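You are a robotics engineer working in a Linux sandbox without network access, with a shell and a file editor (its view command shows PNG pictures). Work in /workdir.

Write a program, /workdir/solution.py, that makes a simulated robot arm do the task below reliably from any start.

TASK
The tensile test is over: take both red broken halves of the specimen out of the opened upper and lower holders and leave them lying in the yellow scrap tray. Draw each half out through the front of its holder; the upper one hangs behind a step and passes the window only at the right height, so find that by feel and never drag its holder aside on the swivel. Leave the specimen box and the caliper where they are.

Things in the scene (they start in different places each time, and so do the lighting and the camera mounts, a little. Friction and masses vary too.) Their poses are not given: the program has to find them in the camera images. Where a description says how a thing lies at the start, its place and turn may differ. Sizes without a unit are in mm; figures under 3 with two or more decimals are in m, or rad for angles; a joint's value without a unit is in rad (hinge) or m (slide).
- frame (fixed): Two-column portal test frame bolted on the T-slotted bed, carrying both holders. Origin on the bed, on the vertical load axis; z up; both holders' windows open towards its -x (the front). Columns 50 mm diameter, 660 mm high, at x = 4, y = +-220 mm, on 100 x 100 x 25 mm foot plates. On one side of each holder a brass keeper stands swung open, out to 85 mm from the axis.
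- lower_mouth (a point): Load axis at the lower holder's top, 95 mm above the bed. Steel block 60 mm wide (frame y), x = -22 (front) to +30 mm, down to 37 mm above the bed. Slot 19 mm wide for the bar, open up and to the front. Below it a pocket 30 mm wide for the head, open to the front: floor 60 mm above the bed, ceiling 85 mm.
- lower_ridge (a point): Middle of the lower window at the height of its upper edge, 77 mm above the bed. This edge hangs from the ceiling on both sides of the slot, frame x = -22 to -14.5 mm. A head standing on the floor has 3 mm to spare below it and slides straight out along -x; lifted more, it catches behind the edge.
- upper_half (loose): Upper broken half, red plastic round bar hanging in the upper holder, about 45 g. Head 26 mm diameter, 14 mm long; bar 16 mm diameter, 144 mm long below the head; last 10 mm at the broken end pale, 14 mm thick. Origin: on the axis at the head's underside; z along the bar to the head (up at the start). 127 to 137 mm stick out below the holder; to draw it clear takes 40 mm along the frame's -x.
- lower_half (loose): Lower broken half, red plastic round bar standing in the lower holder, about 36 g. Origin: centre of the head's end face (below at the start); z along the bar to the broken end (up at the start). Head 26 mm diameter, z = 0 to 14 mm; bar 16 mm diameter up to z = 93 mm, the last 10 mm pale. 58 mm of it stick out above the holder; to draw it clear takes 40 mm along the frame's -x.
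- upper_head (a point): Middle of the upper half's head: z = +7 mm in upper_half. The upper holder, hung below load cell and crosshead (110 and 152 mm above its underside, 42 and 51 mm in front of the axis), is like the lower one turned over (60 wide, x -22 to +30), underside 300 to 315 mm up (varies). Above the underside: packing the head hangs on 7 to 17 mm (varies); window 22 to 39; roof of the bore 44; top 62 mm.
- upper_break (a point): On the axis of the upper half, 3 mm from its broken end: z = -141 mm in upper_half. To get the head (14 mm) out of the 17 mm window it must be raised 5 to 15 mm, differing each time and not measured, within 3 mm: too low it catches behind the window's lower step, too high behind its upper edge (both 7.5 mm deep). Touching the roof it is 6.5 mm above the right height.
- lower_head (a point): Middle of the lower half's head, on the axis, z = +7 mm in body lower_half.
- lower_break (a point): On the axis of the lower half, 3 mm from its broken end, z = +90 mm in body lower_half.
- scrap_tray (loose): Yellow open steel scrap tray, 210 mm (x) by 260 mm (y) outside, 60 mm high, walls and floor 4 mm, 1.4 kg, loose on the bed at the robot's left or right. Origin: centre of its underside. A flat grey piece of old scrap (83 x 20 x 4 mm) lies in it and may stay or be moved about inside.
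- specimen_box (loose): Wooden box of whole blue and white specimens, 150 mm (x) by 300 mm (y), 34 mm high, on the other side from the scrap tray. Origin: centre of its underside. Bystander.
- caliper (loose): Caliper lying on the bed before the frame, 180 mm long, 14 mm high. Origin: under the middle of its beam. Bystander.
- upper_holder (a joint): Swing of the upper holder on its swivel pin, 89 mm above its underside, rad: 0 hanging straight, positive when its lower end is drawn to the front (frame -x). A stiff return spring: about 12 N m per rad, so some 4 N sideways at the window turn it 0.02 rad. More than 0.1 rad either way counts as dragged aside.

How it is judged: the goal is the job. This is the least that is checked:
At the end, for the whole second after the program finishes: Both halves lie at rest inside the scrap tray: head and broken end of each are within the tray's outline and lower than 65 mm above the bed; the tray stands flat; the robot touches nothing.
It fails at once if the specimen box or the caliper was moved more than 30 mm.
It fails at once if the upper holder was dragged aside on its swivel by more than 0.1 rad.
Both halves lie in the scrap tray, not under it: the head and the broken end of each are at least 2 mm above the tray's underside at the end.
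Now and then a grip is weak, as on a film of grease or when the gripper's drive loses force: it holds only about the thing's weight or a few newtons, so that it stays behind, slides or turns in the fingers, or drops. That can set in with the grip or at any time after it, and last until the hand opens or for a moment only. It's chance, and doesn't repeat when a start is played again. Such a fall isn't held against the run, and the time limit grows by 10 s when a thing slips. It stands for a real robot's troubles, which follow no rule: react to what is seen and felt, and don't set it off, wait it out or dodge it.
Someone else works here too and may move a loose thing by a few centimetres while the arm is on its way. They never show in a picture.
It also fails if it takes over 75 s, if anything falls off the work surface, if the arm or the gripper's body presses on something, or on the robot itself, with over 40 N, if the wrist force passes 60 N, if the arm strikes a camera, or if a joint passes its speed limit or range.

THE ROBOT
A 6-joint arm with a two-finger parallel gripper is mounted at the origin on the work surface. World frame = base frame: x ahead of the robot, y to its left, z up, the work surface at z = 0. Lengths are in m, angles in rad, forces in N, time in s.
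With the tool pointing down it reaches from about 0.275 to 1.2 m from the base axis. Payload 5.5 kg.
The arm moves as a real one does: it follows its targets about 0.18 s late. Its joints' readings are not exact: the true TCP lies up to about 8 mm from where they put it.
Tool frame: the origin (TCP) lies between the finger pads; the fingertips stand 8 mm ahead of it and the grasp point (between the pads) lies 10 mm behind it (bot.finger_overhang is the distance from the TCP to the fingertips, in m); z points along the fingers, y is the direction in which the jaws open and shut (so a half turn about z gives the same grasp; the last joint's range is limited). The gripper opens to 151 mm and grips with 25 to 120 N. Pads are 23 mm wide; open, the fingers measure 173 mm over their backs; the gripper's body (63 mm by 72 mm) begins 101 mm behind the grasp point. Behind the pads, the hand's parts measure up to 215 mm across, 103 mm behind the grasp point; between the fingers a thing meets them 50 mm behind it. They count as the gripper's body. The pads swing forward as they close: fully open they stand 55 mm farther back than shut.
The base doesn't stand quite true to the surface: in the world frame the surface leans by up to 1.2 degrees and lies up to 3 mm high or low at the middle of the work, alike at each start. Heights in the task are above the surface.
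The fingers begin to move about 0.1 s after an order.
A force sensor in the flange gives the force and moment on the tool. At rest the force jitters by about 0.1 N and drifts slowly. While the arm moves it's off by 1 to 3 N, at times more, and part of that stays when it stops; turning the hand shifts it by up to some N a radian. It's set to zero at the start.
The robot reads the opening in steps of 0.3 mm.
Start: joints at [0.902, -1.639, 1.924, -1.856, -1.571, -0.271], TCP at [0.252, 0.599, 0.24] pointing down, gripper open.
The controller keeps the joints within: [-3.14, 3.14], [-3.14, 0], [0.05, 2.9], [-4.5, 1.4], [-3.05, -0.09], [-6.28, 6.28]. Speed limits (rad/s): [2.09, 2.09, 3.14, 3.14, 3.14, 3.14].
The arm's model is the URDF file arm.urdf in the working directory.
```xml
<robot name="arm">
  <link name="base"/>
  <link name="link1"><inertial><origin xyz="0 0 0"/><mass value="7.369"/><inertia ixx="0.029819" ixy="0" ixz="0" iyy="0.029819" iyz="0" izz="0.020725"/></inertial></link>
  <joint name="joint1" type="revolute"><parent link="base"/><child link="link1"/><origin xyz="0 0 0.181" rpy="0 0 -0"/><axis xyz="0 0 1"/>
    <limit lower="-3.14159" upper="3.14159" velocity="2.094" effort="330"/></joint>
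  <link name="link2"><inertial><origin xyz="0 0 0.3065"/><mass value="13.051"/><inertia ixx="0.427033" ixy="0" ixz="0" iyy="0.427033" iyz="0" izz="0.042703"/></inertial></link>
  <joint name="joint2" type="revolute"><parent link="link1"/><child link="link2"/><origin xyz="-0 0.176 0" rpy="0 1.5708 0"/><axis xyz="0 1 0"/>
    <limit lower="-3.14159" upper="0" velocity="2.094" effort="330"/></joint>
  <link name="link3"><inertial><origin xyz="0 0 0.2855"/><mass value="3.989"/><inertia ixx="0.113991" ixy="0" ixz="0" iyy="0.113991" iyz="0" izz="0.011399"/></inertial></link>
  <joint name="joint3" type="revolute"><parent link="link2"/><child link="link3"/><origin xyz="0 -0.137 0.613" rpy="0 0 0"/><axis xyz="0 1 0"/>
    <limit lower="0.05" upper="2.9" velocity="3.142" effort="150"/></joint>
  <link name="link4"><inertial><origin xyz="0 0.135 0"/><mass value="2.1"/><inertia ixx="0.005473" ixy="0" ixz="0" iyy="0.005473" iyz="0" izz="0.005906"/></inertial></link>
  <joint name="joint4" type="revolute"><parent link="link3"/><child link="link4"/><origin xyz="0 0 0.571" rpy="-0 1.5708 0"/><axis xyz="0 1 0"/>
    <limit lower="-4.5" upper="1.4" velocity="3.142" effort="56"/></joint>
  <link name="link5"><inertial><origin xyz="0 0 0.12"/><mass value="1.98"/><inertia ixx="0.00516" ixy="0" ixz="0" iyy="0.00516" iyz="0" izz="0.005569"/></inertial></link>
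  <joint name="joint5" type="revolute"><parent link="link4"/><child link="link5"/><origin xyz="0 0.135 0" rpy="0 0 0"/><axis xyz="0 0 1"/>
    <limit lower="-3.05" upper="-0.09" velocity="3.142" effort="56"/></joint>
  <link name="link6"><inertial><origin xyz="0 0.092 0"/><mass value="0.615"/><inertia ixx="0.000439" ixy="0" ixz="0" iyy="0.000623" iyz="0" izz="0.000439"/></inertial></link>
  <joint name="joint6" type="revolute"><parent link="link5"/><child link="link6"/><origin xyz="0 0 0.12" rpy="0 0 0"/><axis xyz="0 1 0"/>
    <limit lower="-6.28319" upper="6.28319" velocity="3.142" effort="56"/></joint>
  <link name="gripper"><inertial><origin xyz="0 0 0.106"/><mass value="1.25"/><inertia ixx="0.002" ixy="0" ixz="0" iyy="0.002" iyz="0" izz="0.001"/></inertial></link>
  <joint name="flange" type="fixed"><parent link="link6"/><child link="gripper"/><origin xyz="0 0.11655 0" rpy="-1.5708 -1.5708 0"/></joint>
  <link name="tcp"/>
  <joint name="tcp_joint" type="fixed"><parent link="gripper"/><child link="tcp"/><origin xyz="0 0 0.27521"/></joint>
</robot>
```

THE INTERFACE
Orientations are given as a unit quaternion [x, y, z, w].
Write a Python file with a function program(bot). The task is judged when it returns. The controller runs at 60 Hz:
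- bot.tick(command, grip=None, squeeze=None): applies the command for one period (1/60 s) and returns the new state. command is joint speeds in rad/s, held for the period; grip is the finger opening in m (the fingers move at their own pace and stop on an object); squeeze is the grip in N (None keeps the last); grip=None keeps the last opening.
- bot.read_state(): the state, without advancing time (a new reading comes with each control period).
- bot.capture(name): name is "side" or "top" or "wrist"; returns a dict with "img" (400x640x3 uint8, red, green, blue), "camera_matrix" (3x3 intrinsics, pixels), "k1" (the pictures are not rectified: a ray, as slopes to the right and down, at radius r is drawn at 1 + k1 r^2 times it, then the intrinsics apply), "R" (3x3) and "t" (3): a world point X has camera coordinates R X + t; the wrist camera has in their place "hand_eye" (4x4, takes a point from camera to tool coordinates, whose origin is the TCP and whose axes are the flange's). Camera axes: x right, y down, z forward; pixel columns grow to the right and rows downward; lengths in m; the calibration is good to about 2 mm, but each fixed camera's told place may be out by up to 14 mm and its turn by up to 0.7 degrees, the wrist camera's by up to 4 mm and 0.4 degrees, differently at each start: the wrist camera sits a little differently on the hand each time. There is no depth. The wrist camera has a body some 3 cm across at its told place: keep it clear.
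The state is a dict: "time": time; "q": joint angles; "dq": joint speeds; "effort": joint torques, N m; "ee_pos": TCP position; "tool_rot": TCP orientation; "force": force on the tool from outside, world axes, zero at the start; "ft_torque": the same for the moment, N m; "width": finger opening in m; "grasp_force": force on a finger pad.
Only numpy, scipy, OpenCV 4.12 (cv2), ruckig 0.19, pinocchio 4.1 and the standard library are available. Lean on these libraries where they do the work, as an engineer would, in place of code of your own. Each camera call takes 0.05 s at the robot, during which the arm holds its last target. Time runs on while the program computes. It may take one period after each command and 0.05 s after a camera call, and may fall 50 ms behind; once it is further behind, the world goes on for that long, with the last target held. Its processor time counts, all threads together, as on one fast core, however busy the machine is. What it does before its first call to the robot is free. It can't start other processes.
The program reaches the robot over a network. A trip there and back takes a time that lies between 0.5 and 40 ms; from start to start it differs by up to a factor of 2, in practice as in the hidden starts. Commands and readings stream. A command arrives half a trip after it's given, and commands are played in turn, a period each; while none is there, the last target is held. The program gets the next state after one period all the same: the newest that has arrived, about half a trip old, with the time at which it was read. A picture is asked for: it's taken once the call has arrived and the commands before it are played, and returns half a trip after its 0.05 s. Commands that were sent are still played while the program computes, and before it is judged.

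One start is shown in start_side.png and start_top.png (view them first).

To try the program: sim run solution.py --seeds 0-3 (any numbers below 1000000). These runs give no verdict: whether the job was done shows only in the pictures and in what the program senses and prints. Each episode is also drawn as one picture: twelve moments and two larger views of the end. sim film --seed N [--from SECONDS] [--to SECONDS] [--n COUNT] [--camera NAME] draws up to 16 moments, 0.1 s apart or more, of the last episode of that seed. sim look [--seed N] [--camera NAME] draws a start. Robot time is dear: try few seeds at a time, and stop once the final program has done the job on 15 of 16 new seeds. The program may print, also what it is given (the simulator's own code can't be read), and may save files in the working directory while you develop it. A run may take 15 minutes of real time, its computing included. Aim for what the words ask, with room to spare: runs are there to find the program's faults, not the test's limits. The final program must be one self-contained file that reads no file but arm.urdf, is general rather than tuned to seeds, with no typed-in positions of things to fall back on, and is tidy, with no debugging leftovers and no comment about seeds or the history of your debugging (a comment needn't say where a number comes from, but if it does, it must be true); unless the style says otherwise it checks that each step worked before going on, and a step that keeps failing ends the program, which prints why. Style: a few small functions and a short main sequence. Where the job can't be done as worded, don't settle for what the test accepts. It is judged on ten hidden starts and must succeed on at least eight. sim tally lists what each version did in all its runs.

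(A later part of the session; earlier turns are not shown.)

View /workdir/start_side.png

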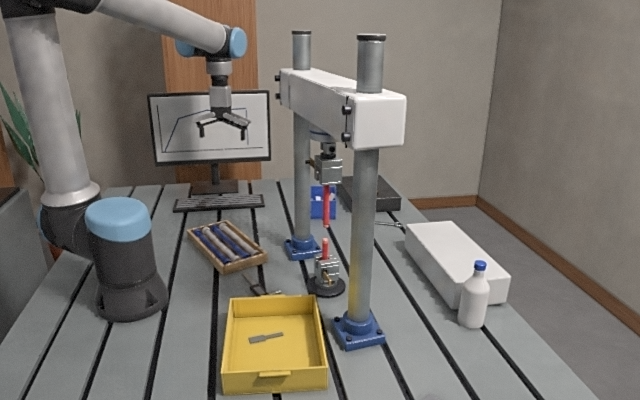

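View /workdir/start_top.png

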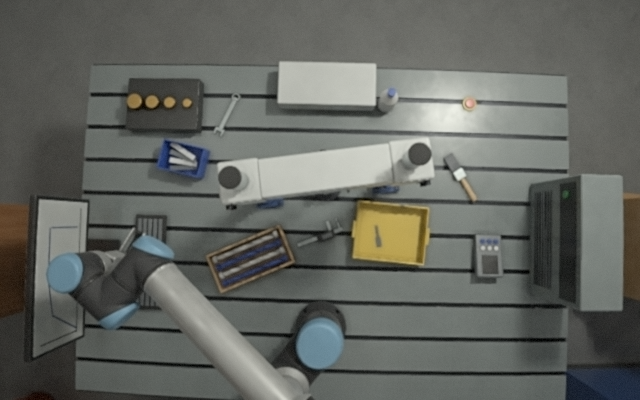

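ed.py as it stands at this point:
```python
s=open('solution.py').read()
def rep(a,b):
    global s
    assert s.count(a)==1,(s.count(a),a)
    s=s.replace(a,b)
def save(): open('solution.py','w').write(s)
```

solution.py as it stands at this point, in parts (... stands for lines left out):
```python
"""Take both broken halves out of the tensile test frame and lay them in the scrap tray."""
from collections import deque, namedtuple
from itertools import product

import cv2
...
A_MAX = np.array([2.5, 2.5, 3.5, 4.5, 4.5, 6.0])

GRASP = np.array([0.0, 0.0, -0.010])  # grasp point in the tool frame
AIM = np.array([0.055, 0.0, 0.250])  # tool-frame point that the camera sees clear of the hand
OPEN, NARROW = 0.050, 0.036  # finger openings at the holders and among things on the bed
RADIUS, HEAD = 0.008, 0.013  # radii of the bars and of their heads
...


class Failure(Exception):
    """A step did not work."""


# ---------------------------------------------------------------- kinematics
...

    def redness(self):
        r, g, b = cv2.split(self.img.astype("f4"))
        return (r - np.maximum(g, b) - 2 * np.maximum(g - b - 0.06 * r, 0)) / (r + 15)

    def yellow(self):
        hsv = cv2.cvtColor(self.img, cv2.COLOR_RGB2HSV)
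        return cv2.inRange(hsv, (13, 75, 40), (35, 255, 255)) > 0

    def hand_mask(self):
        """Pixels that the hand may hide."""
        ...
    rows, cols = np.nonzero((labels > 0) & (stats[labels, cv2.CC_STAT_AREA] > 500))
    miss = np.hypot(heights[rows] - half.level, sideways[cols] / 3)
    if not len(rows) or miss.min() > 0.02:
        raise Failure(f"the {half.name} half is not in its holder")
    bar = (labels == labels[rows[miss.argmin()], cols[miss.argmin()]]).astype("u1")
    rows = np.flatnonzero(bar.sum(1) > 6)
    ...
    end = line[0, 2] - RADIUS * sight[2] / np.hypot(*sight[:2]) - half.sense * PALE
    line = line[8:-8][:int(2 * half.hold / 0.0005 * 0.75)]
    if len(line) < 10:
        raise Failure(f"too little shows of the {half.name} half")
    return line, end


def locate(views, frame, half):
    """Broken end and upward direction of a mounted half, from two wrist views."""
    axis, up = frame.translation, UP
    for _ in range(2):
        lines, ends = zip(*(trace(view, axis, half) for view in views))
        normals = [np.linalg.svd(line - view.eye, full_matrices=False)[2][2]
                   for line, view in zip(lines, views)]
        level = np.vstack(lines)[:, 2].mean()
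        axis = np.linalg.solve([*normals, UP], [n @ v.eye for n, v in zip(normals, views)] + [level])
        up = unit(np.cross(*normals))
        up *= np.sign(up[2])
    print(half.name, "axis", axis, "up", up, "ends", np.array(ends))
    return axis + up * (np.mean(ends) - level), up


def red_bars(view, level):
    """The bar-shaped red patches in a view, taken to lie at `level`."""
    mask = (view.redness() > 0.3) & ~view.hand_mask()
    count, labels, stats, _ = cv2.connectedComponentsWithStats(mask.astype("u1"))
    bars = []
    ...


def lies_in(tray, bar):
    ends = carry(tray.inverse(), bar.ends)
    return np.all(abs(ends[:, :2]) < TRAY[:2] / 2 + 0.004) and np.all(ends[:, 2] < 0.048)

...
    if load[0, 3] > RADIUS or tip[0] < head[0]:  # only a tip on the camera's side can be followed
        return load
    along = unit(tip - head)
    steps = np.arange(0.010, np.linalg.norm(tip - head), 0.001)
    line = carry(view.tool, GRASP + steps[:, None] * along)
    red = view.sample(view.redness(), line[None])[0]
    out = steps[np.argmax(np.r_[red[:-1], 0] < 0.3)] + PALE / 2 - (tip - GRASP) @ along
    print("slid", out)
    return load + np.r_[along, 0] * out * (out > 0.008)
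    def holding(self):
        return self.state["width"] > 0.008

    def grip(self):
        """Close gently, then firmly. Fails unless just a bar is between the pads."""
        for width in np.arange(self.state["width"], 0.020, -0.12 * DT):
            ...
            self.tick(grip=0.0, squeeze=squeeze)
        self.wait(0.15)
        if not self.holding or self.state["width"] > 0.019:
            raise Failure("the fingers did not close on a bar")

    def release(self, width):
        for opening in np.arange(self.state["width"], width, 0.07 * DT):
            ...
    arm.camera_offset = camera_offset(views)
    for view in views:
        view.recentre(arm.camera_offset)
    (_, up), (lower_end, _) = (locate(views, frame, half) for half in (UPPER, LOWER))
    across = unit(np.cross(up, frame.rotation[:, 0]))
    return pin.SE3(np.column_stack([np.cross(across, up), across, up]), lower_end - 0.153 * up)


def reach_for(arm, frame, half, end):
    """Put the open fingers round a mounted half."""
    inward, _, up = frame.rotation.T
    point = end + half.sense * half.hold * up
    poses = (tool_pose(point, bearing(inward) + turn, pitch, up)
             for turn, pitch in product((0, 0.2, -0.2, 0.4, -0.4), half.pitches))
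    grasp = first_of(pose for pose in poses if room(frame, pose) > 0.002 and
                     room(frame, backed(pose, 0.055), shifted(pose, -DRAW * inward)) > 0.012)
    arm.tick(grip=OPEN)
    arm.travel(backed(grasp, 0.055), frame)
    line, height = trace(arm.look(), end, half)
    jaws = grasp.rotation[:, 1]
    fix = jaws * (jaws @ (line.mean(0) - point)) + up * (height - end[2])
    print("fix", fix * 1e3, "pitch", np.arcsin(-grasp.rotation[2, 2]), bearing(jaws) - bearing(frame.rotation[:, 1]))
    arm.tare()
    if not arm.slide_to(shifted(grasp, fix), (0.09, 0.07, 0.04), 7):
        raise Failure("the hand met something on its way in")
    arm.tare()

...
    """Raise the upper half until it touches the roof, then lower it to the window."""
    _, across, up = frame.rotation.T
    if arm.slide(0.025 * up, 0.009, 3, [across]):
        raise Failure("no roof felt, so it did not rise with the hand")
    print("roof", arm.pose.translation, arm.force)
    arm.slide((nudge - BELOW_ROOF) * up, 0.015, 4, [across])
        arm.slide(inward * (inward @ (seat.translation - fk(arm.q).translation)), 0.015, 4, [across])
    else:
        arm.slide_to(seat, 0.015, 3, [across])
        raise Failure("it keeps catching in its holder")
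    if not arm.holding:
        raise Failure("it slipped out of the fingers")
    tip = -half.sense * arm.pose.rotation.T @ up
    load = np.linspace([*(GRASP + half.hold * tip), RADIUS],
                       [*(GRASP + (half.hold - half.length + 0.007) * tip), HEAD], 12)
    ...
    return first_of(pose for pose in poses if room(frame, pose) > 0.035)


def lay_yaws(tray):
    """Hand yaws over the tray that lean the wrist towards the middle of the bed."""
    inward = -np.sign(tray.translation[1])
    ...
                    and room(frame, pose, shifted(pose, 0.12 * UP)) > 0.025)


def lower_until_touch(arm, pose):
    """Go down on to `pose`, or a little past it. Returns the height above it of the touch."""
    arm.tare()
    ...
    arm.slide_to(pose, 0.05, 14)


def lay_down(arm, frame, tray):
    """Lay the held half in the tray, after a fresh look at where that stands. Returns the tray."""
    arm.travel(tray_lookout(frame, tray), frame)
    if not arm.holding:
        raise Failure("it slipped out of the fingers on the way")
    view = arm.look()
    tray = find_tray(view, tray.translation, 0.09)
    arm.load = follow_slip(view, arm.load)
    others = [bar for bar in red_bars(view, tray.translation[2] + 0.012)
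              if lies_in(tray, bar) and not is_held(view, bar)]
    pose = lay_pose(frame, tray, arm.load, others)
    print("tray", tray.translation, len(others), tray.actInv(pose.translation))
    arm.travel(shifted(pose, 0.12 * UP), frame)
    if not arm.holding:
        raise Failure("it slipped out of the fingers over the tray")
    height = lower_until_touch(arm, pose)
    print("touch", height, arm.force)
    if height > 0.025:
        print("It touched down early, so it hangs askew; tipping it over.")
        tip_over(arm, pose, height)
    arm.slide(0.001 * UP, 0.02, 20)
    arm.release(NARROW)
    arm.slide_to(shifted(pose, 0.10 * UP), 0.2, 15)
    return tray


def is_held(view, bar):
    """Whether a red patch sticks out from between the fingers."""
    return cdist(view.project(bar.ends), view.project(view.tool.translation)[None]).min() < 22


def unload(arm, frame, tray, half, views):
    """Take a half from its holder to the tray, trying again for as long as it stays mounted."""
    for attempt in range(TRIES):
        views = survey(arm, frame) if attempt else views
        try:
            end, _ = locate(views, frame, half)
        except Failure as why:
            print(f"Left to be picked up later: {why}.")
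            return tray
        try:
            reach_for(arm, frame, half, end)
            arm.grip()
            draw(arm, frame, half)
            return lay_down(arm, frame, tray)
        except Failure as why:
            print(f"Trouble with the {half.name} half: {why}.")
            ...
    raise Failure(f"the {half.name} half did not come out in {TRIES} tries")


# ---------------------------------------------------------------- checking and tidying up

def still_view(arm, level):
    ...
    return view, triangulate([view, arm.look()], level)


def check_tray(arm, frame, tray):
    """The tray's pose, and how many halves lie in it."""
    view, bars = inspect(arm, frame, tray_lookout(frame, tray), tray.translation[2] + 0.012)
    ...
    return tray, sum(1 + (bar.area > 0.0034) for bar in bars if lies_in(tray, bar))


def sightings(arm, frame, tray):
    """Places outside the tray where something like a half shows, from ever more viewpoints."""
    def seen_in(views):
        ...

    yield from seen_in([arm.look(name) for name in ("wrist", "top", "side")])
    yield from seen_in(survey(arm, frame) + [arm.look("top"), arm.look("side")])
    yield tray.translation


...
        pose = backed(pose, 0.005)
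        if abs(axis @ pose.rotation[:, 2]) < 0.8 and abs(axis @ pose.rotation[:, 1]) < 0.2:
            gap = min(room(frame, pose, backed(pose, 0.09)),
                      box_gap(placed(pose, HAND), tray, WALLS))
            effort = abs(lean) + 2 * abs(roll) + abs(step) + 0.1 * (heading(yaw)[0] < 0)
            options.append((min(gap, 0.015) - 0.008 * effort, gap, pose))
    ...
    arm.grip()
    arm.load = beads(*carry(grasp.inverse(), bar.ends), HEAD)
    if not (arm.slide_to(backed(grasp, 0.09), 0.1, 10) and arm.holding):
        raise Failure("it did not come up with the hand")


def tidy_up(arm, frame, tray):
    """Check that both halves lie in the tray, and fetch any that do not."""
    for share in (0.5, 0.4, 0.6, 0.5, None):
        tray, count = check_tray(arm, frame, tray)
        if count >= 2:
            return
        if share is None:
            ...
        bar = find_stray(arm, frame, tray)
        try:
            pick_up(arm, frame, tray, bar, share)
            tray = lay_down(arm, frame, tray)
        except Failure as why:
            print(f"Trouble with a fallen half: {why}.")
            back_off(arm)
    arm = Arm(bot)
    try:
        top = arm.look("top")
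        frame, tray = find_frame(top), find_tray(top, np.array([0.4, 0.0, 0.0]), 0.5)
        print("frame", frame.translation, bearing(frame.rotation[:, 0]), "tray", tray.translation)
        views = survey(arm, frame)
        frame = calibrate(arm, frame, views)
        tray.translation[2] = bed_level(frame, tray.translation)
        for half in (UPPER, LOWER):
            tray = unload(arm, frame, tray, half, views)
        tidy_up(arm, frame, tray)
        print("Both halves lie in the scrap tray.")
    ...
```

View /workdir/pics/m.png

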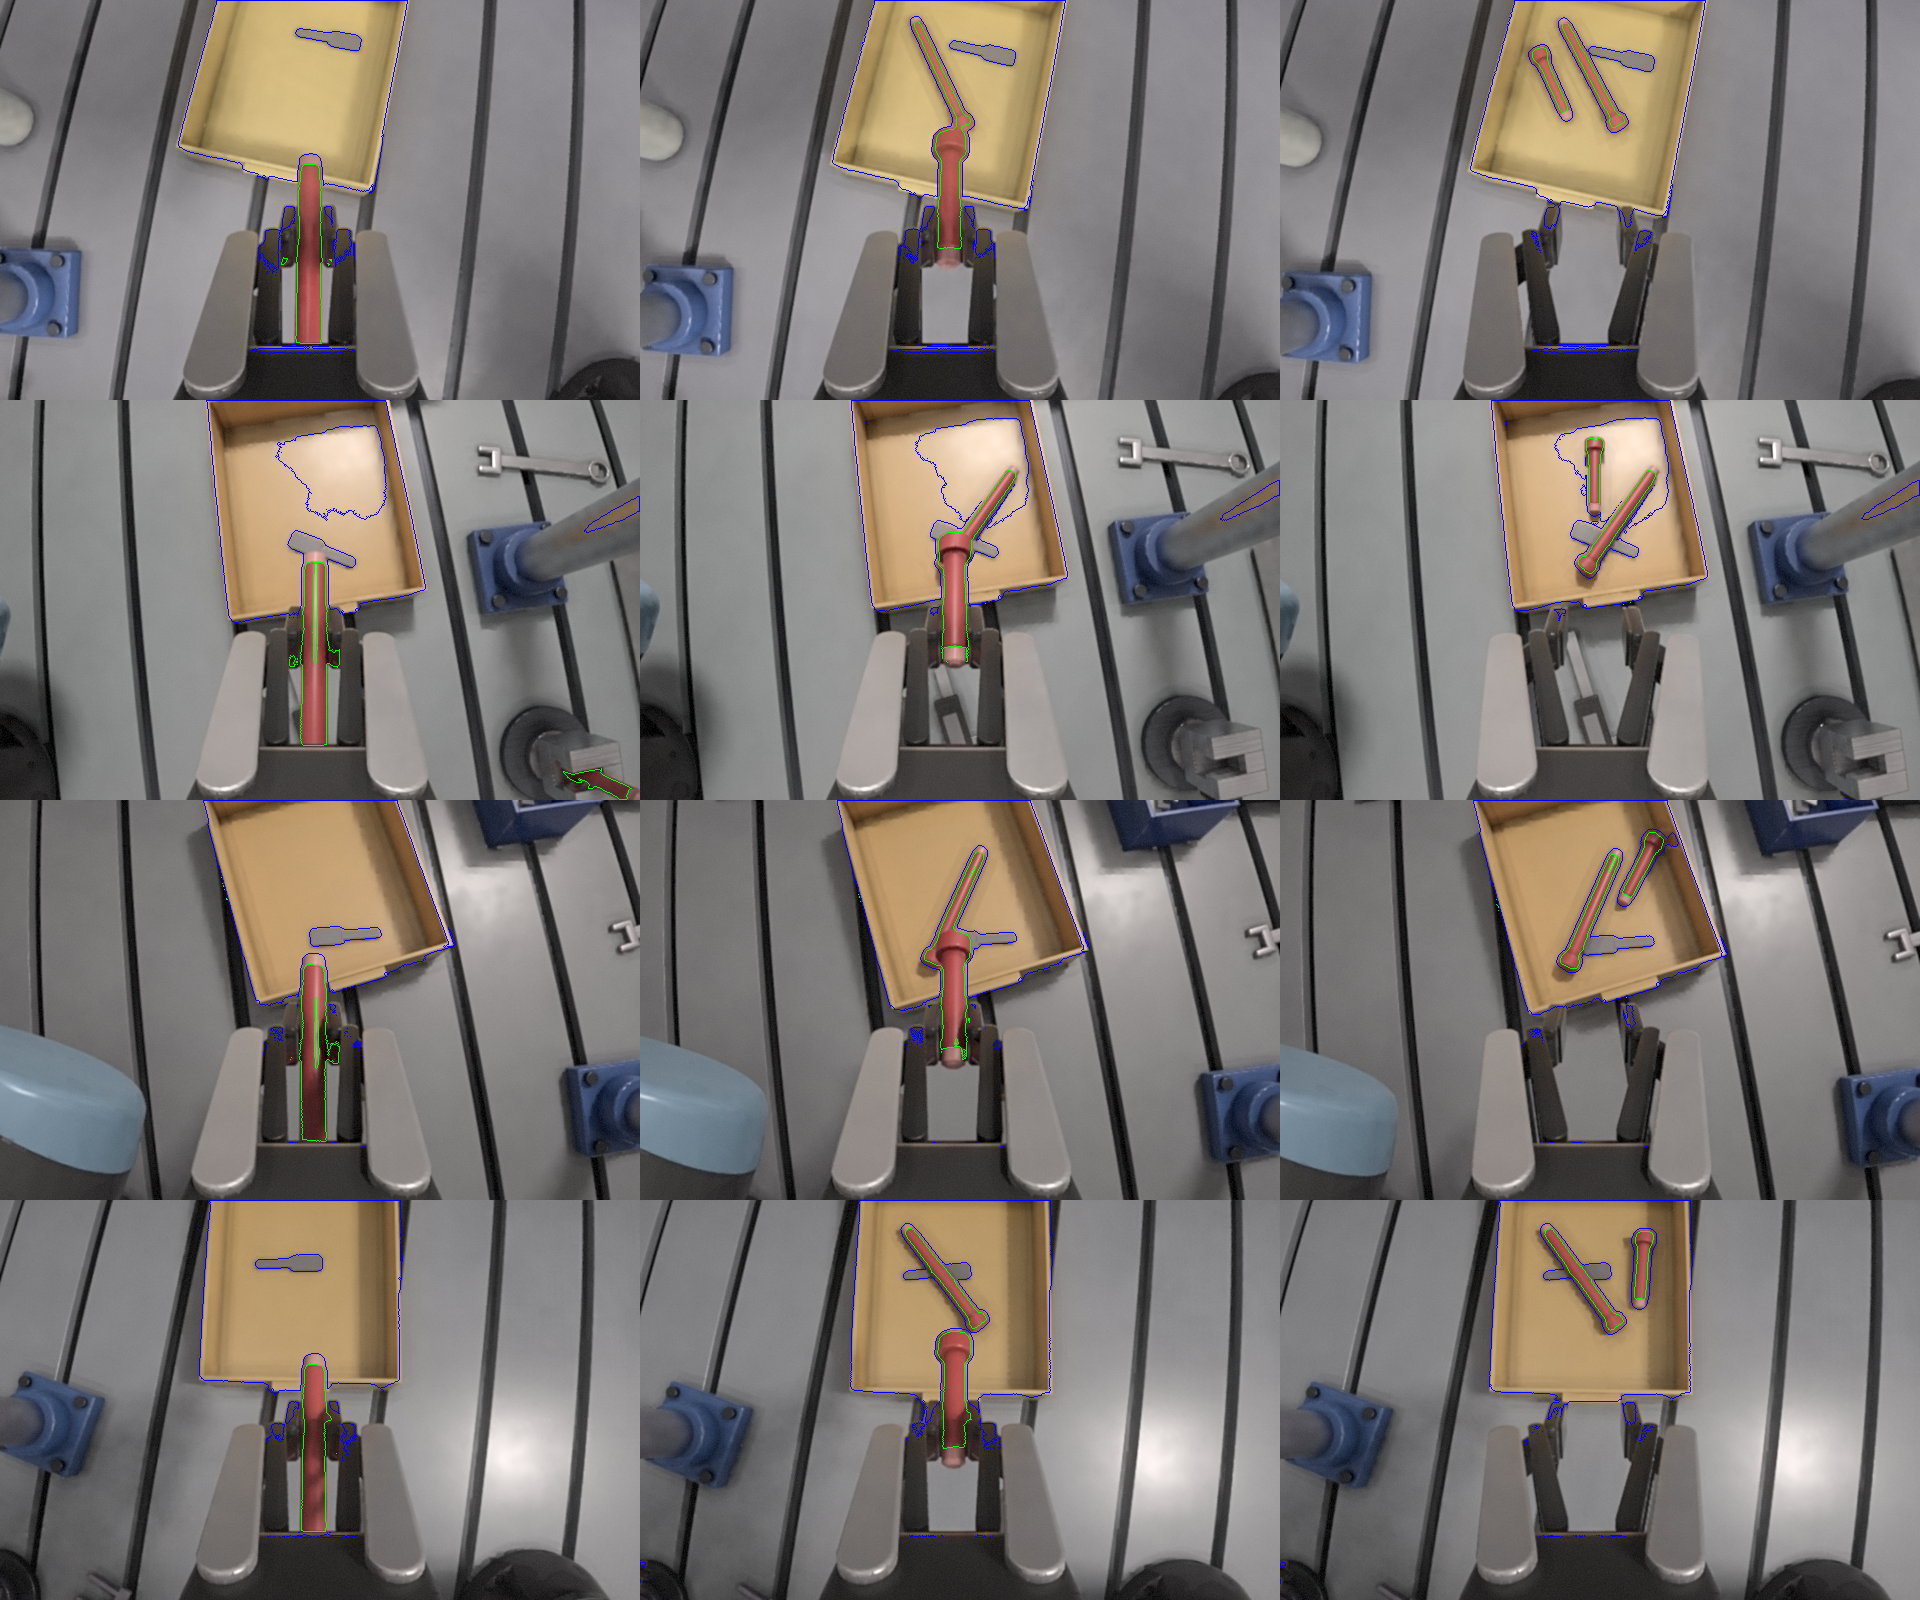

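```bash
cd /workdir; python3 - <<'E'
import ed
from ed import rep,save
rep("[0.055, 0.0, 0.250]","[0.028, 0.0, 0.290]")
rep('''    """A step did not work."""
''','''    """The job cannot go on."""


class Mishap(Failure):
    """A step did not work, but may at another try."""


@dataclass
class Tray:
    pose: pin.SE3
    contents: list  # the ends of the halves in it, in its own coordinates
''')
rep("from itertools","from dataclasses import dataclass\nfrom itertools")
rep('''        return (r - np.maximum(g, b) - 2 * np.maximum(g - b - 0.06 * r, 0)) / (r + 15)
''','''        red = (r - np.maximum(g, b) - 2 * np.maximum(g - b - 0.06 * r, 0)) / (r + 15)
        return cv2.morphologyEx(red.clip(0), cv2.MORPH_CLOSE, np.ones((5, 5)))  # fills highlights
''')
rep('''        return cv2.inRange(hsv, (13, 75, 40), (35, 255, 255)) > 0
''','''        mask = cv2.inRange(hsv, (12, 65, 40), (35, 255, 255))
        outlines, _ = cv2.findContours(mask, cv2.RETR_EXTERNAL, cv2.CHAIN_APPROX_SIMPLE)
        largest = sorted(outlines, key=cv2.contourArea)[-1:] if self.on_hand else []
        for outline in largest:  # close up, glare and the things in the tray leave holes
            cv2.fillConvexPoly(mask, cv2.convexHull(outline), 255)
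        return mask > 0
''')
rep('''        raise Failure(f"the {half.name} half is not in its holder")''','''        raise Mishap(f"the {half.name} half is not in its holder")''')
rep('''        raise Failure(f"too little shows''','''        raise Mishap(f"too little shows''')
a=ed.s.index('def locate(');b=ed.s.index('def red_bars')
ed.s=ed.s[:a]+'''def locate(views, frame, half):
    """A point on the axis of a mounted half and the height of its broken end, from two views."""
    axis = frame.translation
    for _ in range(2):
        lines, ends = zip(*(trace(view, axis, half) for view in views))
        normals = [np.linalg.svd(line - view.eye, full_matrices=False)[2][2]
                   for line, view in zip(lines, views)]
        offsets = [normal @ view.eye for normal, view in zip(normals, views)]
        axis = np.linalg.solve([*normals, UP], [*offsets, np.vstack(lines)[:, 2].mean()])
    return axis, np.mean(ends)


'''+ed.s[b:]
rep('''    (_, up), (lower_end, _) = (locate(views, frame, half) for half in (UPPER, LOWER))
    across = unit(np.cross(up, frame.rotation[:, 0]))
    return pin.SE3(np.column_stack([np.cross(across, up), across, up]), lower_end - 0.153 * up)
''','''    (upper, _), (lower, end) = (locate(views, frame, half) for half in (UPPER, LOWER))
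    up = unit(upper - lower)
    print("up", up, lower, end)
    across = unit(np.cross(up, frame.rotation[:, 0]))
    origin = lower + up * (end - lower[2] - 0.153)
    return pin.SE3(np.column_stack([np.cross(across, up), across, up]), origin)
''')
rep('''def reach_for(arm, frame, half, end):
    """Put the open fingers round a mounted half."""
    inward, _, up = frame.rotation.T
    point = end + half.sense * half.hold * up
''','''def reach_for(arm, frame, half, axis, end):
    """Put the open fingers round a mounted half."""
    inward, _, up = frame.rotation.T
    point = axis + (end - axis[2] + half.sense * half.hold) * up
''')
rep('''    line, height = trace(arm.look(), end, half)''','''    line, seen_end = trace(arm.look(), axis, half)''')
rep("up * (height - end[2])","up * (seen_end - end)")
rep('raise Failure("the hand met','raise Mishap("the hand met')
rep('''            raise Failure("the fingers did not close on a bar")
''','''            raise Mishap("the fingers did not close on a bar")
        if self.state["grasp_force"] < 15:
            raise Mishap("the grip is weak")
''')
rep('''        raise Failure("no roof felt, so it did not rise with the hand")''','''        arm.slide(-0.025 * up, 0.025, 3, [across])
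        raise Mishap("no roof felt, so it slides in the fingers")''')
rep('raise Failure("it keeps catching','raise Mishap("it keeps catching')
rep('''        raise Failure("it slipped out of the fingers")
''','''        raise Mishap("it slipped out of the fingers")
''')
rep('''    steps = np.arange(0.010, np.linalg.norm(tip - head), 0.001)
    line = carry(view.tool, GRASP + steps[:, None] * along)
    red = view.sample(view.redness(), line[None])[0]
''','''    steps = np.arange(0.010, np.linalg.norm(tip - head), 0.001)
    line = GRASP + steps[:, None] * along + np.array([0, 0.004, 0]) * [[[-1]], [[0]], [[1]]]
    red = view.sample(view.redness(), carry(view.tool, line)).max(0)
''')
rep("(view.redness() > 0.3) &","(view.redness() > 0.27) &")
rep('''    ends = carry(tray.inverse(), bar.ends)''','''    ends = carry(tray.pose.inverse(), bar.ends)''')
a=ed.s.index('def lay_yaws(');b=ed.s.index('def lower_until_touch')
ed.s=ed.s[:a]+'''def lay_yaw(tray, turn):
    """Hand yaw over the tray: the wrist leans to the middle of the bed, `turn` towards the base."""
    return -np.sign(tray.pose.translation[1]) * (np.pi / 2 + turn)


def tray_lookout(frame, tray):
    yaws = [lay_yaw(tray, turn) for turn in (0.15, 0.45, 0.75)]
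    return lookout(frame, tray.pose.translation, yaws, (2.05, 1.85, 1.65, 1.45))


def lay_pose(frame, tray, load):
    """The pose that lays the load flat in the tray, clear of walls, frame and the other half."""
    along = unit(load[-1, :3] - load[0, :3])
    pitch = np.clip(np.arccos(-along[2] * np.sign(along[0])) - 0.08, 0.85, 2.33)
    taken = [beads(*carry(tray.pose, ends), RADIUS)[:, :2] for ends in tray.contents]
    low = np.vstack([load, HAND[HAND[:, 2] > -0.035]])
    options = []
    for turn, x, y in product(np.arange(-0.2, 1.1, 0.2), np.linspace(-0.045, 0.045, 7),
                              np.linspace(-0.05, 0.05, 5)):
        pose = tool_pose(np.zeros(3), lay_yaw(tray, turn) + np.pi * (pitch < 1.3), pitch)
        middle = carry(pose, load[:, :3]).mean(0) * [1, 1, 0]
        pose = shifted(pose, tray.pose.act(np.array([x, y, 0.025])) - middle)
        gap = box_gap(placed(pose, np.vstack([HAND, load])), tray.pose, WALLS)
        # The first half goes along one side, which leaves a lane for the second.
        lane = min((cdist(placed(pose, low)[:, :2], other).min() for other in taken),
                   default=0.5 * abs(x) - 0.02 * abs(turn))
        options.append((min(gap, 0.02) + 0.1 * gap + min(lane, 0.035), gap, pose))
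    options.sort(key=lambda option: -option[0])
    return first_of(pose for _, gap, pose in options if gap > 0.008
                    and room(frame, pose, shifted(pose, 0.12 * UP)) > 0.02)


'''+ed.s[b:]
a=ed.s.index('def lay_down(');b=ed.s.index('# ---------------------------------------------------------------- checking')
ed.s=ed.s[:a]+'''def lay_down(arm, frame, tray):
    """Lay the held half in the tray, after a fresh look at where that stands."""
    arm.travel(tray_lookout(frame, tray), frame)
    arm.check_hold()
    view = arm.look()
    tray.pose = find_tray(view, tray.pose.translation, 0.09)
    arm.load = follow_slip(view, arm.load)
    pose = lay_pose(frame, tray, arm.load)
    print("tray", tray.pose.translation, tray.pose.actInv(pose.translation))
    arm.travel(shifted(pose, 0.12 * UP), frame)
    arm.check_hold()
    height = lower_until_touch(arm, pose)
    print("touch", height, arm.force)
    if height > 0.025 and arm.holding:
        print("It touched down early, so it may hang askew; tipping it over.")
        tip_over(arm, pose, height)
    tray.contents.append(carry(tray.pose.inverse() * arm.pose, arm.load[[0, -1], :3]))
    arm.slide(0.001 * UP, 0.02, 20)
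    arm.release(NARROW)
    arm.slide_to(shifted(pose, 0.10 * UP), 0.2, 15)


def unload(arm, frame, tray, half, views):
    """Take a half from its holder to the tray, trying again for as long as it stays mounted."""
    for attempt in range(TRIES):
        try:
            axis, end = locate(survey(arm, frame) if attempt else views, frame, half)
        except Mishap as why:
            print(f"To be picked up later: {why}.")
            return
        try:
            reach_for(arm, frame, half, axis, end)
            arm.grip()
            draw(arm, frame, half)
            lay_down(arm, frame, tray)
            return
        except Mishap as why:
            print(f"Trouble with the {half.name} half: {why}.")
            back_off(arm)
    raise Failure(f"the {half.name} half did not come out in {TRIES} tries")


'''+ed.s[b:]
rep('''    if not arm.holding:
        raise Mishap("it slipped out of the fingers")
''','''    arm.check_hold()
''')
rep('''    def grip(self):''','''    def check_hold(self):
        if not self.holding:
            raise Mishap("it slipped out of the fingers")

    def grip(self):''')
a=ed.s.index('def check_tray(');b=ed.s.index('def sightings')
ed.s=ed.s[:a]+'''def count_in_tray(arm, frame, tray):
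    """How many halves lie at rest in the tray."""
    level = tray.pose.translation[2] + 0.012
    view, bars = inspect(arm, frame, tray_lookout(frame, tray), level)
    tray.pose = find_tray(view, tray.pose.translation, 0.09)
    print("bars", [(carry(tray.pose.inverse(), bar.ends).round(3).tolist(), round(bar.area * 1e6)) for bar in bars])
    bars = [bar for bar in bars if lies_in(tray, bar)]
    tray.contents = [carry(tray.pose.inverse(), bar.ends) for bar in bars]
    # Two halves that touch make one patch, larger than the 25 cm2 of the upper one.
    return sum(1 + (bar.area > 0.0033) for bar in bars)


'''+ed.s[b:]
rep("yield tray.translation","yield tray.pose.translation")
rep("box_gap(placed(pose, HAND), tray, WALLS))","box_gap(placed(pose, HAND), tray.pose, WALLS))")
rep('raise Failure("it did not come up','raise Mishap("it did not come up')
rep('''        tray, count = check_tray(arm, frame, tray)
        if count >= 2:''','''        if count_in_tray(arm, frame, tray) >= 2:''')
rep('''            tray = lay_down(arm, frame, tray)
        except Failure as why:''','''            lay_down(arm, frame, tray)
        except Mishap as why:''')
rep('''        frame, tray = find_frame(top), find_tray(top, np.array([0.4, 0.0, 0.0]), 0.5)
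        print("frame", frame.translation, bearing(frame.rotation[:, 0]), "tray", tray.translation)
''','''        frame, tray = find_frame(top), Tray(find_tray(top, top.eye * [1, 1, 0], 0.5), [])
        print("frame", frame.translation, bearing(frame.rotation[:, 0]), "tray", tray.pose.translation)
''')
rep("tray.translation[2] = bed_level(frame, tray.translation)","tray.pose.translation[2] = bed_level(frame, tray.pose.translation)")
rep("tray = unload(","unload(")
save()
E
cat > plan.py <<'E'
import solution as S,sys,time,traceback
from solution import *
S.print=lambda *a:None
class B:
    def __init__(s): s.q=np.array([0.902,-1.639,1.924,-1.856,-1.571,-0.271]);s.t=0;s.v=0;s.lim=9
    def read_state(s): return dict(q=s.q,force=np.zeros(3),width=.013,grasp_force=50)
    def tick(s,c,**k):
        s.q=s.q+c*DT;s.t+=DT;s.v=max(s.v,(abs(c)/[2.09,2.09,3.14,3.14,3.14,3.14]).max());s.lim=min(s.lim,(s.q-Q_MIN).min(),(Q_MAX-s.q).min());return s.read_state()
def one(seed):
    r=np.random.default_rng(seed)
    while 1:
        F=pin.SE3(pin.exp3(np.array([-.016,-.029,0]))@pin.exp3(r.uniform(-.38,.38)*UP),np.array([r.uniform(.53,.71),r.uniform(-.17,.17),.01]))
        T=pin.SE3(pin.exp3(r.uniform(-.2,.2)*UP),np.array([r.uniform(.30,.49),r.choice([-1,1])*r.uniform(.27,.44),0.]))
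        if box_gap(placed(T,np.c_[grid(np.linspace(-.1,.1,9),np.linspace(-.14,.14,9),.02).reshape(-1,3),np.zeros(81)]),F,BOXES)>.015:break
    b=B();a=Arm(b);tray=Tray(T,[]);a.look=lambda *x:None
    S.follow_slip=lambda v,l:l;S.find_tray=lambda *x:T;S.feel_window=lambda a,f,n:a.slide(.012*UP,.005,3)
    S.lower_until_touch=lambda a,p:a.slide_to(p,.05,3)*0
    msg='';t=time.process_time()
    try:
        survey(a,F)
        for h,e in((UPPER,.19),(LOWER,.163)):
            ax=F.act(h.level*UP);S.trace=lambda *x:(ax[None],e)
            reach_for(a,F,h,ax,e);a.grip();draw(a,F,h);lay_down(a,F,tray)
        S.still_view=S.triangulate=lambda *x:None
        inspect(a,F,tray_lookout(F,tray),0)
        sep=cdist(*[beads(*c,.004)[:,:2] for c in tray.contents]).min()
    except Failure as e: msg=[f.name for f in traceback.extract_tb(e.__traceback__)][1:];sep=0
    return seed,msg,F.translation[:2].round(2),round(bearing(F.rotation[:,0]),2),T.translation[:2].round(2),round(b.t,1),round(b.v,2),round(b.lim,2),round(sep,3),round(time.process_time()-t,2)
from multiprocessing import Pool
R=Pool(4).map(one,range(300))
for x in R:
    if x[1] or x[5]>46 or x[7]<0 or x[8]<.04:print(*x)
print(np.percentile([x[5:] for x in R],[0,10,50,90,100],axis=0))
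E
OMP_NUM_THREADS=1 OPENBLAS_NUM_THREADS=1 python3 plan.py
```

```text
0  [ 0.58 -0.16] 0.1 [0.45 0.37] 40.5 0.73 0.05 0.036 1.54
3  [0.57 0.1 ] -0.31 [ 0.32 -0.35] 37.3 0.73 0.04 0.014 0.76
5  [0.68 0.01] 0.23 [ 0.31 -0.34] 34.9 0.73 0.01 0.013 0.66
7  [0.69 0.09] 0.1 [ 0.36 -0.27] 34.0 0.73 0.07 0.012 0.55
8  [ 0.71 -0.06] -0.13 [ 0.47 -0.34] 33.8 0.73 0.26 0.012 0.53
9  [0.71 0.1 ] 0.25 [0.43 0.4 ] 35.0 0.73 0.27 0.013 0.64
11  [0.62 0.03] -0.28 [ 0.33 -0.28] 35.7 0.73 0.02 0.015 0.71
13  [0.68 0.11] 0.28 [0.31 0.37] 34.7 0.73 0.09 0.013 0.59
14  [0.59 0.07] 0.25 [ 0.42 -0.4 ] 34.3 0.73 0.1 0.015 0.65
16  [ 0.61 -0.14] 0.05 [ 0.42 -0.42] 35.3 0.73 0.16 0.013 0.71
17  [0.56 0.02] 0.26 [ 0.34 -0.34] 35.1 0.73 0.07 0.014 0.63
20  [ 0.61 -0.13] -0.17 [ 0.38 -0.29] 34.5 0.73 0.12 0.015 0.6
22  [0.54 0.02] 0.26 [0.31 0.35] 36.0 0.73 0.08 0.014 0.66
24  [0.6  0.03] -0.13 [0.41 0.42] 34.1 0.73 0.09 0.036 0.67
25  [ 0.53 -0.1 ] -0.26 [0.3  0.44] 35.8 0.73 0.01 0.038 0.74
26  [ 0.63 -0.11] -0.25 [0.36 0.43] 34.3 0.73 0.05 0.036 0.6
27  [0.58 0.15] -0.23 [0.33 0.42] 34.9 0.73 0.13 0.014 0.7
28  [0.69 0.09] 0.27 [0.31 0.42] 34.5 0.73 0.08 0.015 0.7
29  [0.62 0.01] -0.34 [0.32 0.34] 35.1 0.73 0.1 0.013 0.65
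30  [0.6  0.03] -0.3 [0.42 0.42] 34.7 0.73 0.14 0.012 0.7
32  [ 0.68 -0.01] 0.13 [0.4  0.37] 35.0 0.73 0.22 0.013 0.67
34  [ 0.69 -0.09] -0.38 [ 0.39 -0.42] 36.0 0.73 0.22 0.014 0.54
41  [ 0.67 -0.13] 0.35 [ 0.46 -0.36] 35.5 0.72 0.28 0.015 0.74
42  [0.61 0.12] 0.21 [0.32 0.4 ] 34.4 0.73 0.09 0.013 0.62
44  [ 0.58 -0.03] -0.29 [0.33 0.3 ] 35.0 0.73 0.07 0.015 0.65
45  [0.63 0.09] 0.06 [ 0.4  -0.41] 36.1 0.73 0.14 0.015 0.72
46 ['lay_down', 'travel', 'route'] [ 0.54 -0.08] 0.31 [0.48 0.38] 15.7 0.73 0.26 0 1.13
49  [ 0.64 -0.04] -0.1 [0.42 0.4 ] 33.5 0.73 0.14 0.014 0.65
50  [0.68 0.02] 0.22 [ 0.34 -0.28] 35.2 0.73 0.05 0.015 0.73
54  [ 0.62 -0.14] -0.21 [0.32 0.38] 33.9 0.73 0.09 0.014 0.68
56  [0.53 0.16] 0.17 [ 0.4  -0.37] 35.7 0.73 0.04 0.013 0.56
57  [0.61 0.12] 0.14 [0.37 0.34] 34.3 0.73 0.13 0.013 0.64
58  [ 0.69 -0.09] -0.14 [0.46 0.32] 34.1 0.73 0.23 0.012 0.57
59  [ 0.68 -0.13] 0.07 [ 0.34 -0.27] 35.2 0.73 0.03 0.014 0.61
62  [0.66 0.1 ] 0.08 [0.43 0.36] 34.2 0.73 0.2 0.013 0.65
63  [ 0.71 -0.1 ] 0.05 [0.34 0.33] 34.7 0.73 0.12 0.015 0.64
64  [ 0.62 -0.15] 0.34 [0.46 0.44] 42.2 0.73 0.29 0.011 1.91
65  [ 0.56 -0.17] -0.35 [0.3  0.43] 34.0 0.73 0.06 0.013 0.56
66  [ 0.65 -0.15] 0.32 [0.39 0.29] 35.4 0.73 0.19 0.014 0.71
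67  [0.55 0.14] -0.11 [ 0.3  -0.41] 37.6 0.73 0.05 0.012 0.69
68  [0.68 0.06] -0.01 [0.49 0.29] 34.6 0.73 0.22 0.014 0.53
71  [0.62 0.09] -0.19 [ 0.34 -0.36] 35.9 0.73 0.08 0.014 0.7
74  [0.7  0.09] 0.19 [0.48 0.37] 34.6 0.73 0.15 0.036 0.67
75  [0.56 0.06] -0.22 [ 0.48 -0.43] 44.0 0.73 0.07 0.013 1.55
76  [0.71 0.06] 0.23 [ 0.31 -0.37] 35.1 0.73 0.04 0.013 0.61
78  [0.69 0.01] -0.06 [ 0.37 -0.33] 34.2 0.73 0.11 0.015 0.58
79  [0.54 0.05] 0.19 [ 0.31 -0.35] 34.7 0.73 0.01 0.015 0.61
80  [ 0.66 -0.12] 0.21 [ 0.36 -0.37] 35.5 0.73 0.11 0.015 0.62
81  [0.57 0.14] -0.05 [ 0.38 -0.35] 36.9 0.73 0.1 0.014 0.73
85  [ 0.61 -0.01] -0.35 [0.47 0.31] 38.2 0.73 0.15 0.015 0.72
86  [0.56 0.04] 0.09 [0.37 0.43] 35.7 0.73 0.05 0.014 0.62
87  [ 0.67 -0.11] 0.05 [ 0.38 -0.36] 37.5 0.73 0.0 0.036 0.76
90  [0.65 0.01] -0.1 [0.43 0.39] 33.4 0.73 0.17 0.014 0.57
92  [ 0.54 -0.05] 0.08 [0.31 0.28] 35.1 0.73 0.06 0.013 0.62
95  [ 0.69 -0.09] 0.03 [ 0.38 -0.3 ] 35.3 0.73 0.12 0.014 0.58
96  [0.66 0.02] 0.17 [ 0.4  -0.29] 35.0 0.73 0.16 0.015 0.71
97  [0.61 0.01] 0.13 [0.33 0.28] 34.2 0.73 0.11 0.015 0.64
98  [ 0.68 -0.15] 0.34 [ 0.32 -0.32] 35.4 0.72 0.01 0.013 0.68
99  [0.63 0.  ] 0.0 [ 0.42 -0.32] 33.8 0.73 0.13 0.015 0.66
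101  [0.59 0.1 ] 0.34 [ 0.36 -0.42] 37.1 0.73 0.11 0.014 0.69
102  [0.64 0.11] -0.26 [0.43 0.42] 34.6 0.73 0.23 0.013 0.67
103  [ 0.66 -0.02] 0.12 [ 0.44 -0.34] 37.3 0.73 0.08 0.036 0.62
105  [ 0.71 -0.14] 0.11 [ 0.38 -0.42] 36.0 0.73 0.19 0.015 0.75
106  [ 0.59 -0.15] -0.23 [ 0.31 -0.44] 36.3 0.73 0.09 0.014 0.74
107  [0.62 0.  ] 0.11 [ 0.39 -0.34] 34.5 0.73 0.12 0.013 0.67
108  [ 0.64 -0.13] 0.27 [0.35 0.35] 35.8 0.73 0.13 0.014 0.76
110  [0.62 0.07] 0.33 [ 0.35 -0.28] 34.9 0.73 0.06 0.015 0.6
111  [0.56 0.  ] -0.26 [0.45 0.41] 36.7 0.73 0.06 0.013 0.7
112  [0.68 0.1 ] -0.29 [ 0.31 -0.41] 37.0 0.73 0.06 0.015 0.75
115  [0.64 0.02] 0.15 [ 0.3  -0.38] 35.2 0.73 0.0 0.015 0.65
117  [0.56 0.04] 0.29 [ 0.4  -0.39] 34.4 0.73 0.09 0.014 0.69
120  [ 0.54 -0.08] 0.27 [ 0.41 -0.36] 35.6 0.73 0.08 0.039 0.76
122  [0.69 0.14] -0.32 [0.42 0.38] 34.4 0.73 0.25 0.015 0.64
125  [ 0.62 -0.04] 0.27 [ 0.32 -0.4 ] 35.4 0.73 0.06 0.015 0.68
126  [ 0.7  -0.15] -0.38 [ 0.32 -0.41] 36.1 0.73 0.07 0.015 0.6
128  [ 0.61 -0.02] 0.12 [ 0.32 -0.43] 36.2 0.73 0.09 0.014 0.62
129  [0.57 0.14] -0.09 [ 0.45 -0.42] 40.5 0.73 0.12 0.036 1.44
130  [ 0.66 -0.17] 0.01 [ 0.44 -0.39] 37.5 0.73 0.12 0.036 0.74
131  [0.64 0.01] 0.11 [0.32 0.42] 35.2 0.73 0.09 0.015 0.75
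132  [0.67 0.08] -0.27 [ 0.46 -0.36] 37.0 0.73 0.13 0.036 0.74
133  [ 0.62 -0.05] 0.36 [ 0.41 -0.41] 35.8 0.73 0.22 0.014 0.72
134  [0.62 0.02] 0.36 [ 0.36 -0.4 ] 35.4 0.73 0.14 0.012 0.55
136  [ 0.54 -0.13] -0.28 [0.46 0.43] 37.6 0.73 0.03 0.014 0.59
137  [ 0.58 -0.02] 0.27 [ 0.39 -0.37] 35.7 0.73 0.13 0.014 0.68
141  [ 0.71 -0.17] 0.18 [0.4  0.34] 35.3 0.73 0.22 0.015 0.62
142  [ 0.59 -0.01] -0.19 [0.45 0.31] 35.7 0.73 0.06 0.036 0.64
143  [0.71 0.  ] -0.07 [ 0.43 -0.34] 34.0 0.73 0.24 0.013 0.65
145  [0.53 0.  ] 0.11 [0.34 0.3 ] 34.9 0.73 0.04 0.015 0.69
147  [ 0.6  -0.14] 0.15 [ 0.32 -0.27] 36.0 0.73 0.02 0.014 0.73
151  [0.59 0.07] -0.01 [ 0.39 -0.27] 34.7 0.73 0.09 0.013 0.56
152  [ 0.58 -0.15] -0.21 [0.4  0.43] 35.4 0.73 0.06 0.036 0.69
155  [ 0.68 -0.05] -0.14 [0.35 0.31] 34.6 0.73 0.13 0.014 0.71
157  [ 0.69 -0.04] -0.18 [ 0.36 -0.27] 34.0 0.73 0.08 0.015 0.57
158  [0.67 0.03] 0.36 [ 0.44 -0.33] 34.9 0.73 0.24 0.014 0.65
160  [ 0.64 -0.05] 0.04 [0.42 0.33] 35.0 0.73 0.15 0.014 0.58
162  [0.57 0.05] -0.33 [0.3  0.31] 33.6 0.73 0.07 0.015 0.59
163  [0.53 0.02] 0.23 [ 0.35 -0.33] 35.2 0.73 0.07 0.015 0.65
164  [ 0.59 -0.05] -0.32 [0.33 0.36] 34.9 0.73 0.1 0.015 0.65
165  [0.63 0.09] -0.03 [ 0.46 -0.29] 36.6 0.73 0.07 0.037 0.68
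167  [0.65 0.03] -0.29 [0.45 0.33] 34.5 0.73 0.21 0.015 0.61
168  [0.68 0.16] -0.35 [0.35 0.39] 33.9 0.73 0.13 0.015 0.72
169  [ 0.67 -0.01] -0.02 [ 0.34 -0.4 ] 35.6 0.73 0.11 0.013 0.61
170  [0.7  0.12] 0.22 [0.34 0.27] 34.5 0.73 0.12 0.015 0.69
171  [0.69 0.03] -0.04 [0.45 0.36] 34.1 0.73 0.23 0.012 0.64
173  [ 0.62 -0.07] -0.33 [ 0.36 -0.41] 36.2 0.73 0.02 0.036 0.58
174  [0.68 0.14] 0.32 [0.32 0.43] 35.2 0.73 0.12 0.014 0.65
176  [0.7  0.16] -0.29 [ 0.36 -0.28] 35.6 0.73 0.09 0.013 0.6
180  [0.65 0.02] 0.06 [0.33 0.32] 34.5 0.73 0.12 0.015 0.59
181  [ 0.64 -0.02] 0.22 [ 0.47 -0.4 ] 35.1 0.73 0.17 0.014 0.67
185  [ 0.63 -0.05] -0.21 [0.36 0.27] 35.0 0.73 0.14 0.014 0.59
188  [0.66 0.11] -0.31 [0.44 0.39] 34.5 0.73 0.28 0.014 0.59
189  [ 0.56 -0.01] -0.01 [0.33 0.3 ] 34.3 0.73 0.04 0.015 0.62
190  [0.54 0.17] 0.02 [ 0.41 -0.37] 38.6 0.73 0.08 0.039 0.68
191  [ 0.67 -0.14] 0.36 [ 0.41 -0.32] 35.6 0.72 0.19 0.014 0.75
192  [ 0.64 -0.17] 0.12 [0.48 0.32] 36.6 0.73 0.24 0.014 0.82
194  [ 0.69 -0.08] 0.28 [ 0.39 -0.32] 35.4 0.73 0.0 0.036 0.65
195  [0.63 0.05] 0.11 [ 0.3  -0.43] 36.4 0.73 0.07 0.014 0.69
197  [0.67 0.1 ] 0.33 [ 0.36 -0.44] 37.4 0.73 0.18 0.014 0.58
198  [ 0.68 -0.14] 0.23 [0.45 0.35] 36.6 0.73 0.07 0.036 0.64
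201  [0.69 0.16] 0.03 [0.41 0.3 ] 34.7 0.73 0.21 0.015 0.65
202  [0.61 0.11] -0.12 [ 0.36 -0.37] 36.6 0.73 0.12 0.013 0.66
204  [0.68 0.04] 0.03 [0.3  0.28] 33.8 0.73 0.09 0.012 0.56
206  [0.64 0.13] 0.27 [ 0.48 -0.42] 35.3 0.73 0.18 0.012 0.62
207  [0.62 0.13] -0.17 [ 0.45 -0.41] 38.5 0.73 0.2 0.037 0.68
209  [0.64 0.06] -0.16 [0.33 0.4 ] 34.4 0.73 0.1 0.015 0.63
210  [ 0.65 -0.03] 0.17 [ 0.3  -0.34] 35.6 0.73 0.0 0.014 0.72
211  [ 0.6 -0.1] -0.04 [ 0.36 -0.43] 37.4 0.73 0.1 0.014 0.74
213  [ 0.66 -0.03] 0.11 [ 0.38 -0.41] 35.0 0.73 0.18 0.014 0.63
215  [0.54 0.17] 0.31 [ 0.4  -0.35] 35.1 0.73 0.05 0.015 0.64
216  [ 0.66 -0.05] 0.32 [0.43 0.36] 35.9 0.73 0.25 0.014 0.69
217  [0.66 0.08] 0.27 [ 0.36 -0.38] 34.9 0.73 0.14 0.013 0.56
218  [0.64 0.1 ] 0.37 [ 0.33 -0.31] 35.1 0.73 0.04 0.014 0.62
219  [0.58 0.11] 0.14 [ 0.34 -0.28] 34.6 0.73 0.05 0.015 0.71
221  [0.58 0.14] -0.03 [ 0.36 -0.32] 36.0 0.73 0.1 0.013 0.59
222  [0.66 0.08] -0.09 [ 0.47 -0.36] 37.4 0.73 0.15 0.036 0.64
227  [ 0.6 -0.1] -0.14 [0.39 0.4 ] 34.6 0.73 0.09 0.013 0.59
229  [ 0.69 -0.17] 0.29 [0.42 0.39] 37.0 0.73 0.25 0.013 0.79
231  [ 0.69 -0.12] 0.04 [0.4  0.38] 35.4 0.73 0.23 0.014 0.72
233  [ 0.63 -0.13] -0.31 [ 0.33 -0.27] 34.2 0.73 0.02 0.014 0.57
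235  [0.64 0.09] -0.11 [ 0.4  -0.44] 36.6 0.73 0.19 0.013 0.72
236  [0.56 0.12] 0.07 [0.37 0.31] 34.9 0.73 0.06 0.013 0.65
237  [0.58 0.02] -0.2 [ 0.3  -0.28] 35.2 0.73 0.03 0.011 0.64
238  [0.68 0.15] -0.07 [0.46 0.38] 34.6 0.73 0.29 0.014 0.56
239  [0.7  0.04] -0.33 [ 0.31 -0.29] 35.6 0.73 0.04 0.036 0.59
241  [0.59 0.08] -0.21 [0.34 0.28] 35.6 0.73 0.14 0.014 0.58
244  [ 0.61 -0.05] -0.31 [ 0.35 -0.34] 36.1 0.73 0.09 0.013 0.66
247  [0.66 0.03] 0.2 [ 0.38 -0.36] 35.5 0.73 0.15 0.014 0.68
250  [ 0.65 -0.14] -0.22 [ 0.3 -0.3] 34.4 0.73 0.04 0.009 0.58
251  [ 0.69 -0.1 ] 0.04 [0.41 0.3 ] 34.9 0.73 0.24 0.014 0.69
252  [0.62 0.1 ] 0.05 [0.38 0.4 ] 34.2 0.73 0.01 0.036 0.59
253  [ 0.64 -0.14] -0.19 [ 0.3  -0.38] 35.6 0.73 0.03 0.013 0.55
254  [0.62 0.08] -0.04 [0.41 0.42] 33.4 0.73 0.15 0.015 0.55
255  [0.62 0.09] 0.23 [ 0.41 -0.29] 35.0 0.73 0.13 0.014 0.55
256  [0.71 0.17] 0.16 [ 0.33 -0.31] 34.3 0.73 0.03 0.015 0.52
259  [0.63 0.05] 0.08 [ 0.36 -0.29] 34.0 0.73 0.09 0.013 0.52
262  [0.64 0.13] 0.26 [ 0.47 -0.33] 34.1 0.73 0.17 0.015 0.62
263  [ 0.69 -0.05] -0.06 [ 0.35 -0.37] 35.5 0.73 0.01 0.039 0.56
264  [ 0.62 -0.05] -0.09 [0.4  0.37] 34.2 0.73 0.11 0.015 0.6
265  [ 0.58 -0.1 ] -0.04 [ 0.37 -0.34] 35.3 0.73 0.08 0.012 0.67
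266  [0.61 0.14] -0.22 [0.36 0.33] 35.3 0.73 0.16 0.013 0.67
268  [ 0.57 -0.05] -0.25 [0.42 0.28] 35.5 0.73 0.01 0.036 0.59
270  [ 0.68 -0.01] -0.08 [0.33 0.4 ] 33.8 0.73 0.11 0.013 0.56
271  [0.68 0.03] 0.21 [ 0.34 -0.32] 34.7 0.73 0.05 0.012 0.64
272  [0.59 0.05] -0.05 [ 0.35 -0.33] 35.2 0.73 0.08 0.013 0.59
273  [0.68 0.05] -0.23 [ 0.48 -0.42] 37.0 0.73 0.25 0.014 0.74
274  [0.54 0.13] 0.16 [0.32 0.29] 34.9 0.71 0.04 0.014 0.65
276  [ 0.54 -0.07] 0.25 [ 0.33 -0.35] 36.1 0.73 0.04 0.015 0.74
277  [ 0.62 -0.06] -0.26 [0.31 0.35] 35.4 0.73 0.08 0.014 0.65
278  [ 0.55 -0.07] 0.15 [0.35 0.4 ] 38.7 0.73 0.1 0.014 1.08
279  [ 0.68 -0.14] -0.34 [ 0.34 -0.34] 35.2 0.73 0.05 0.015 0.61
280  [0.66 0.09] 0.38 [ 0.46 -0.33] 34.8 0.73 0.22 0.012 0.58
281  [ 0.69 -0.09] -0.04 [0.37 0.41] 34.6 0.73 0.18 0.015 0.63
282  [0.56 0.08] 0.09 [ 0.32 -0.29] 34.7 0.73 0.02 0.013 0.68
285 ['lay_down', 'travel', 'route'] [0.57 0.16] -0.35 [ 0.36 -0.31] 11.1 0.73 0.3 0 0.19
286  [ 0.67 -0.14] -0.05 [0.42 0.34] 35.2 0.73 0.22 0.013 0.64
287  [ 0.66 -0.17] 0.27 [ 0.45 -0.34] 35.6 0.72 0.27 0.013 0.72
289  [0.7  0.09] 0.37 [ 0.47 -0.42] 35.1 0.73 0.28 0.015 0.68
292  [0.66 0.08] 0.18 [ 0.35 -0.39] 37.4 0.73 0.1 0.015 0.59
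294  [0.63 0.05] 0.11 [0.36 0.4 ] 35.1 0.73 0.13 0.013 0.61
295 ['lay_down', 'travel', 'route'] [0.54 0.16] -0.27 [ 0.34 -0.34] 11.3 0.73 0.24 0 0.19
297  [ 0.58 -0.07] -0.32 [0.33 0.42] 33.7 0.73 0.08 0.013 0.68
[[1.110e+01 7.100e-01 0.000e+00 0.000e+00 1.900e-01]
 [3.420e+01 7.300e-01 3.000e-02 1.300e-02 5.700e-01]
 [3.535e+01 7.300e-01 1.000e-01 1.500e-02 6.500e-01]
 [3.740e+01 7.300e-01 2.200e-01 4.300e-02 7.600e-01]
 [4.510e+01 7.300e-01 3.000e-01 5.600e-02 2.290e+00]]
```

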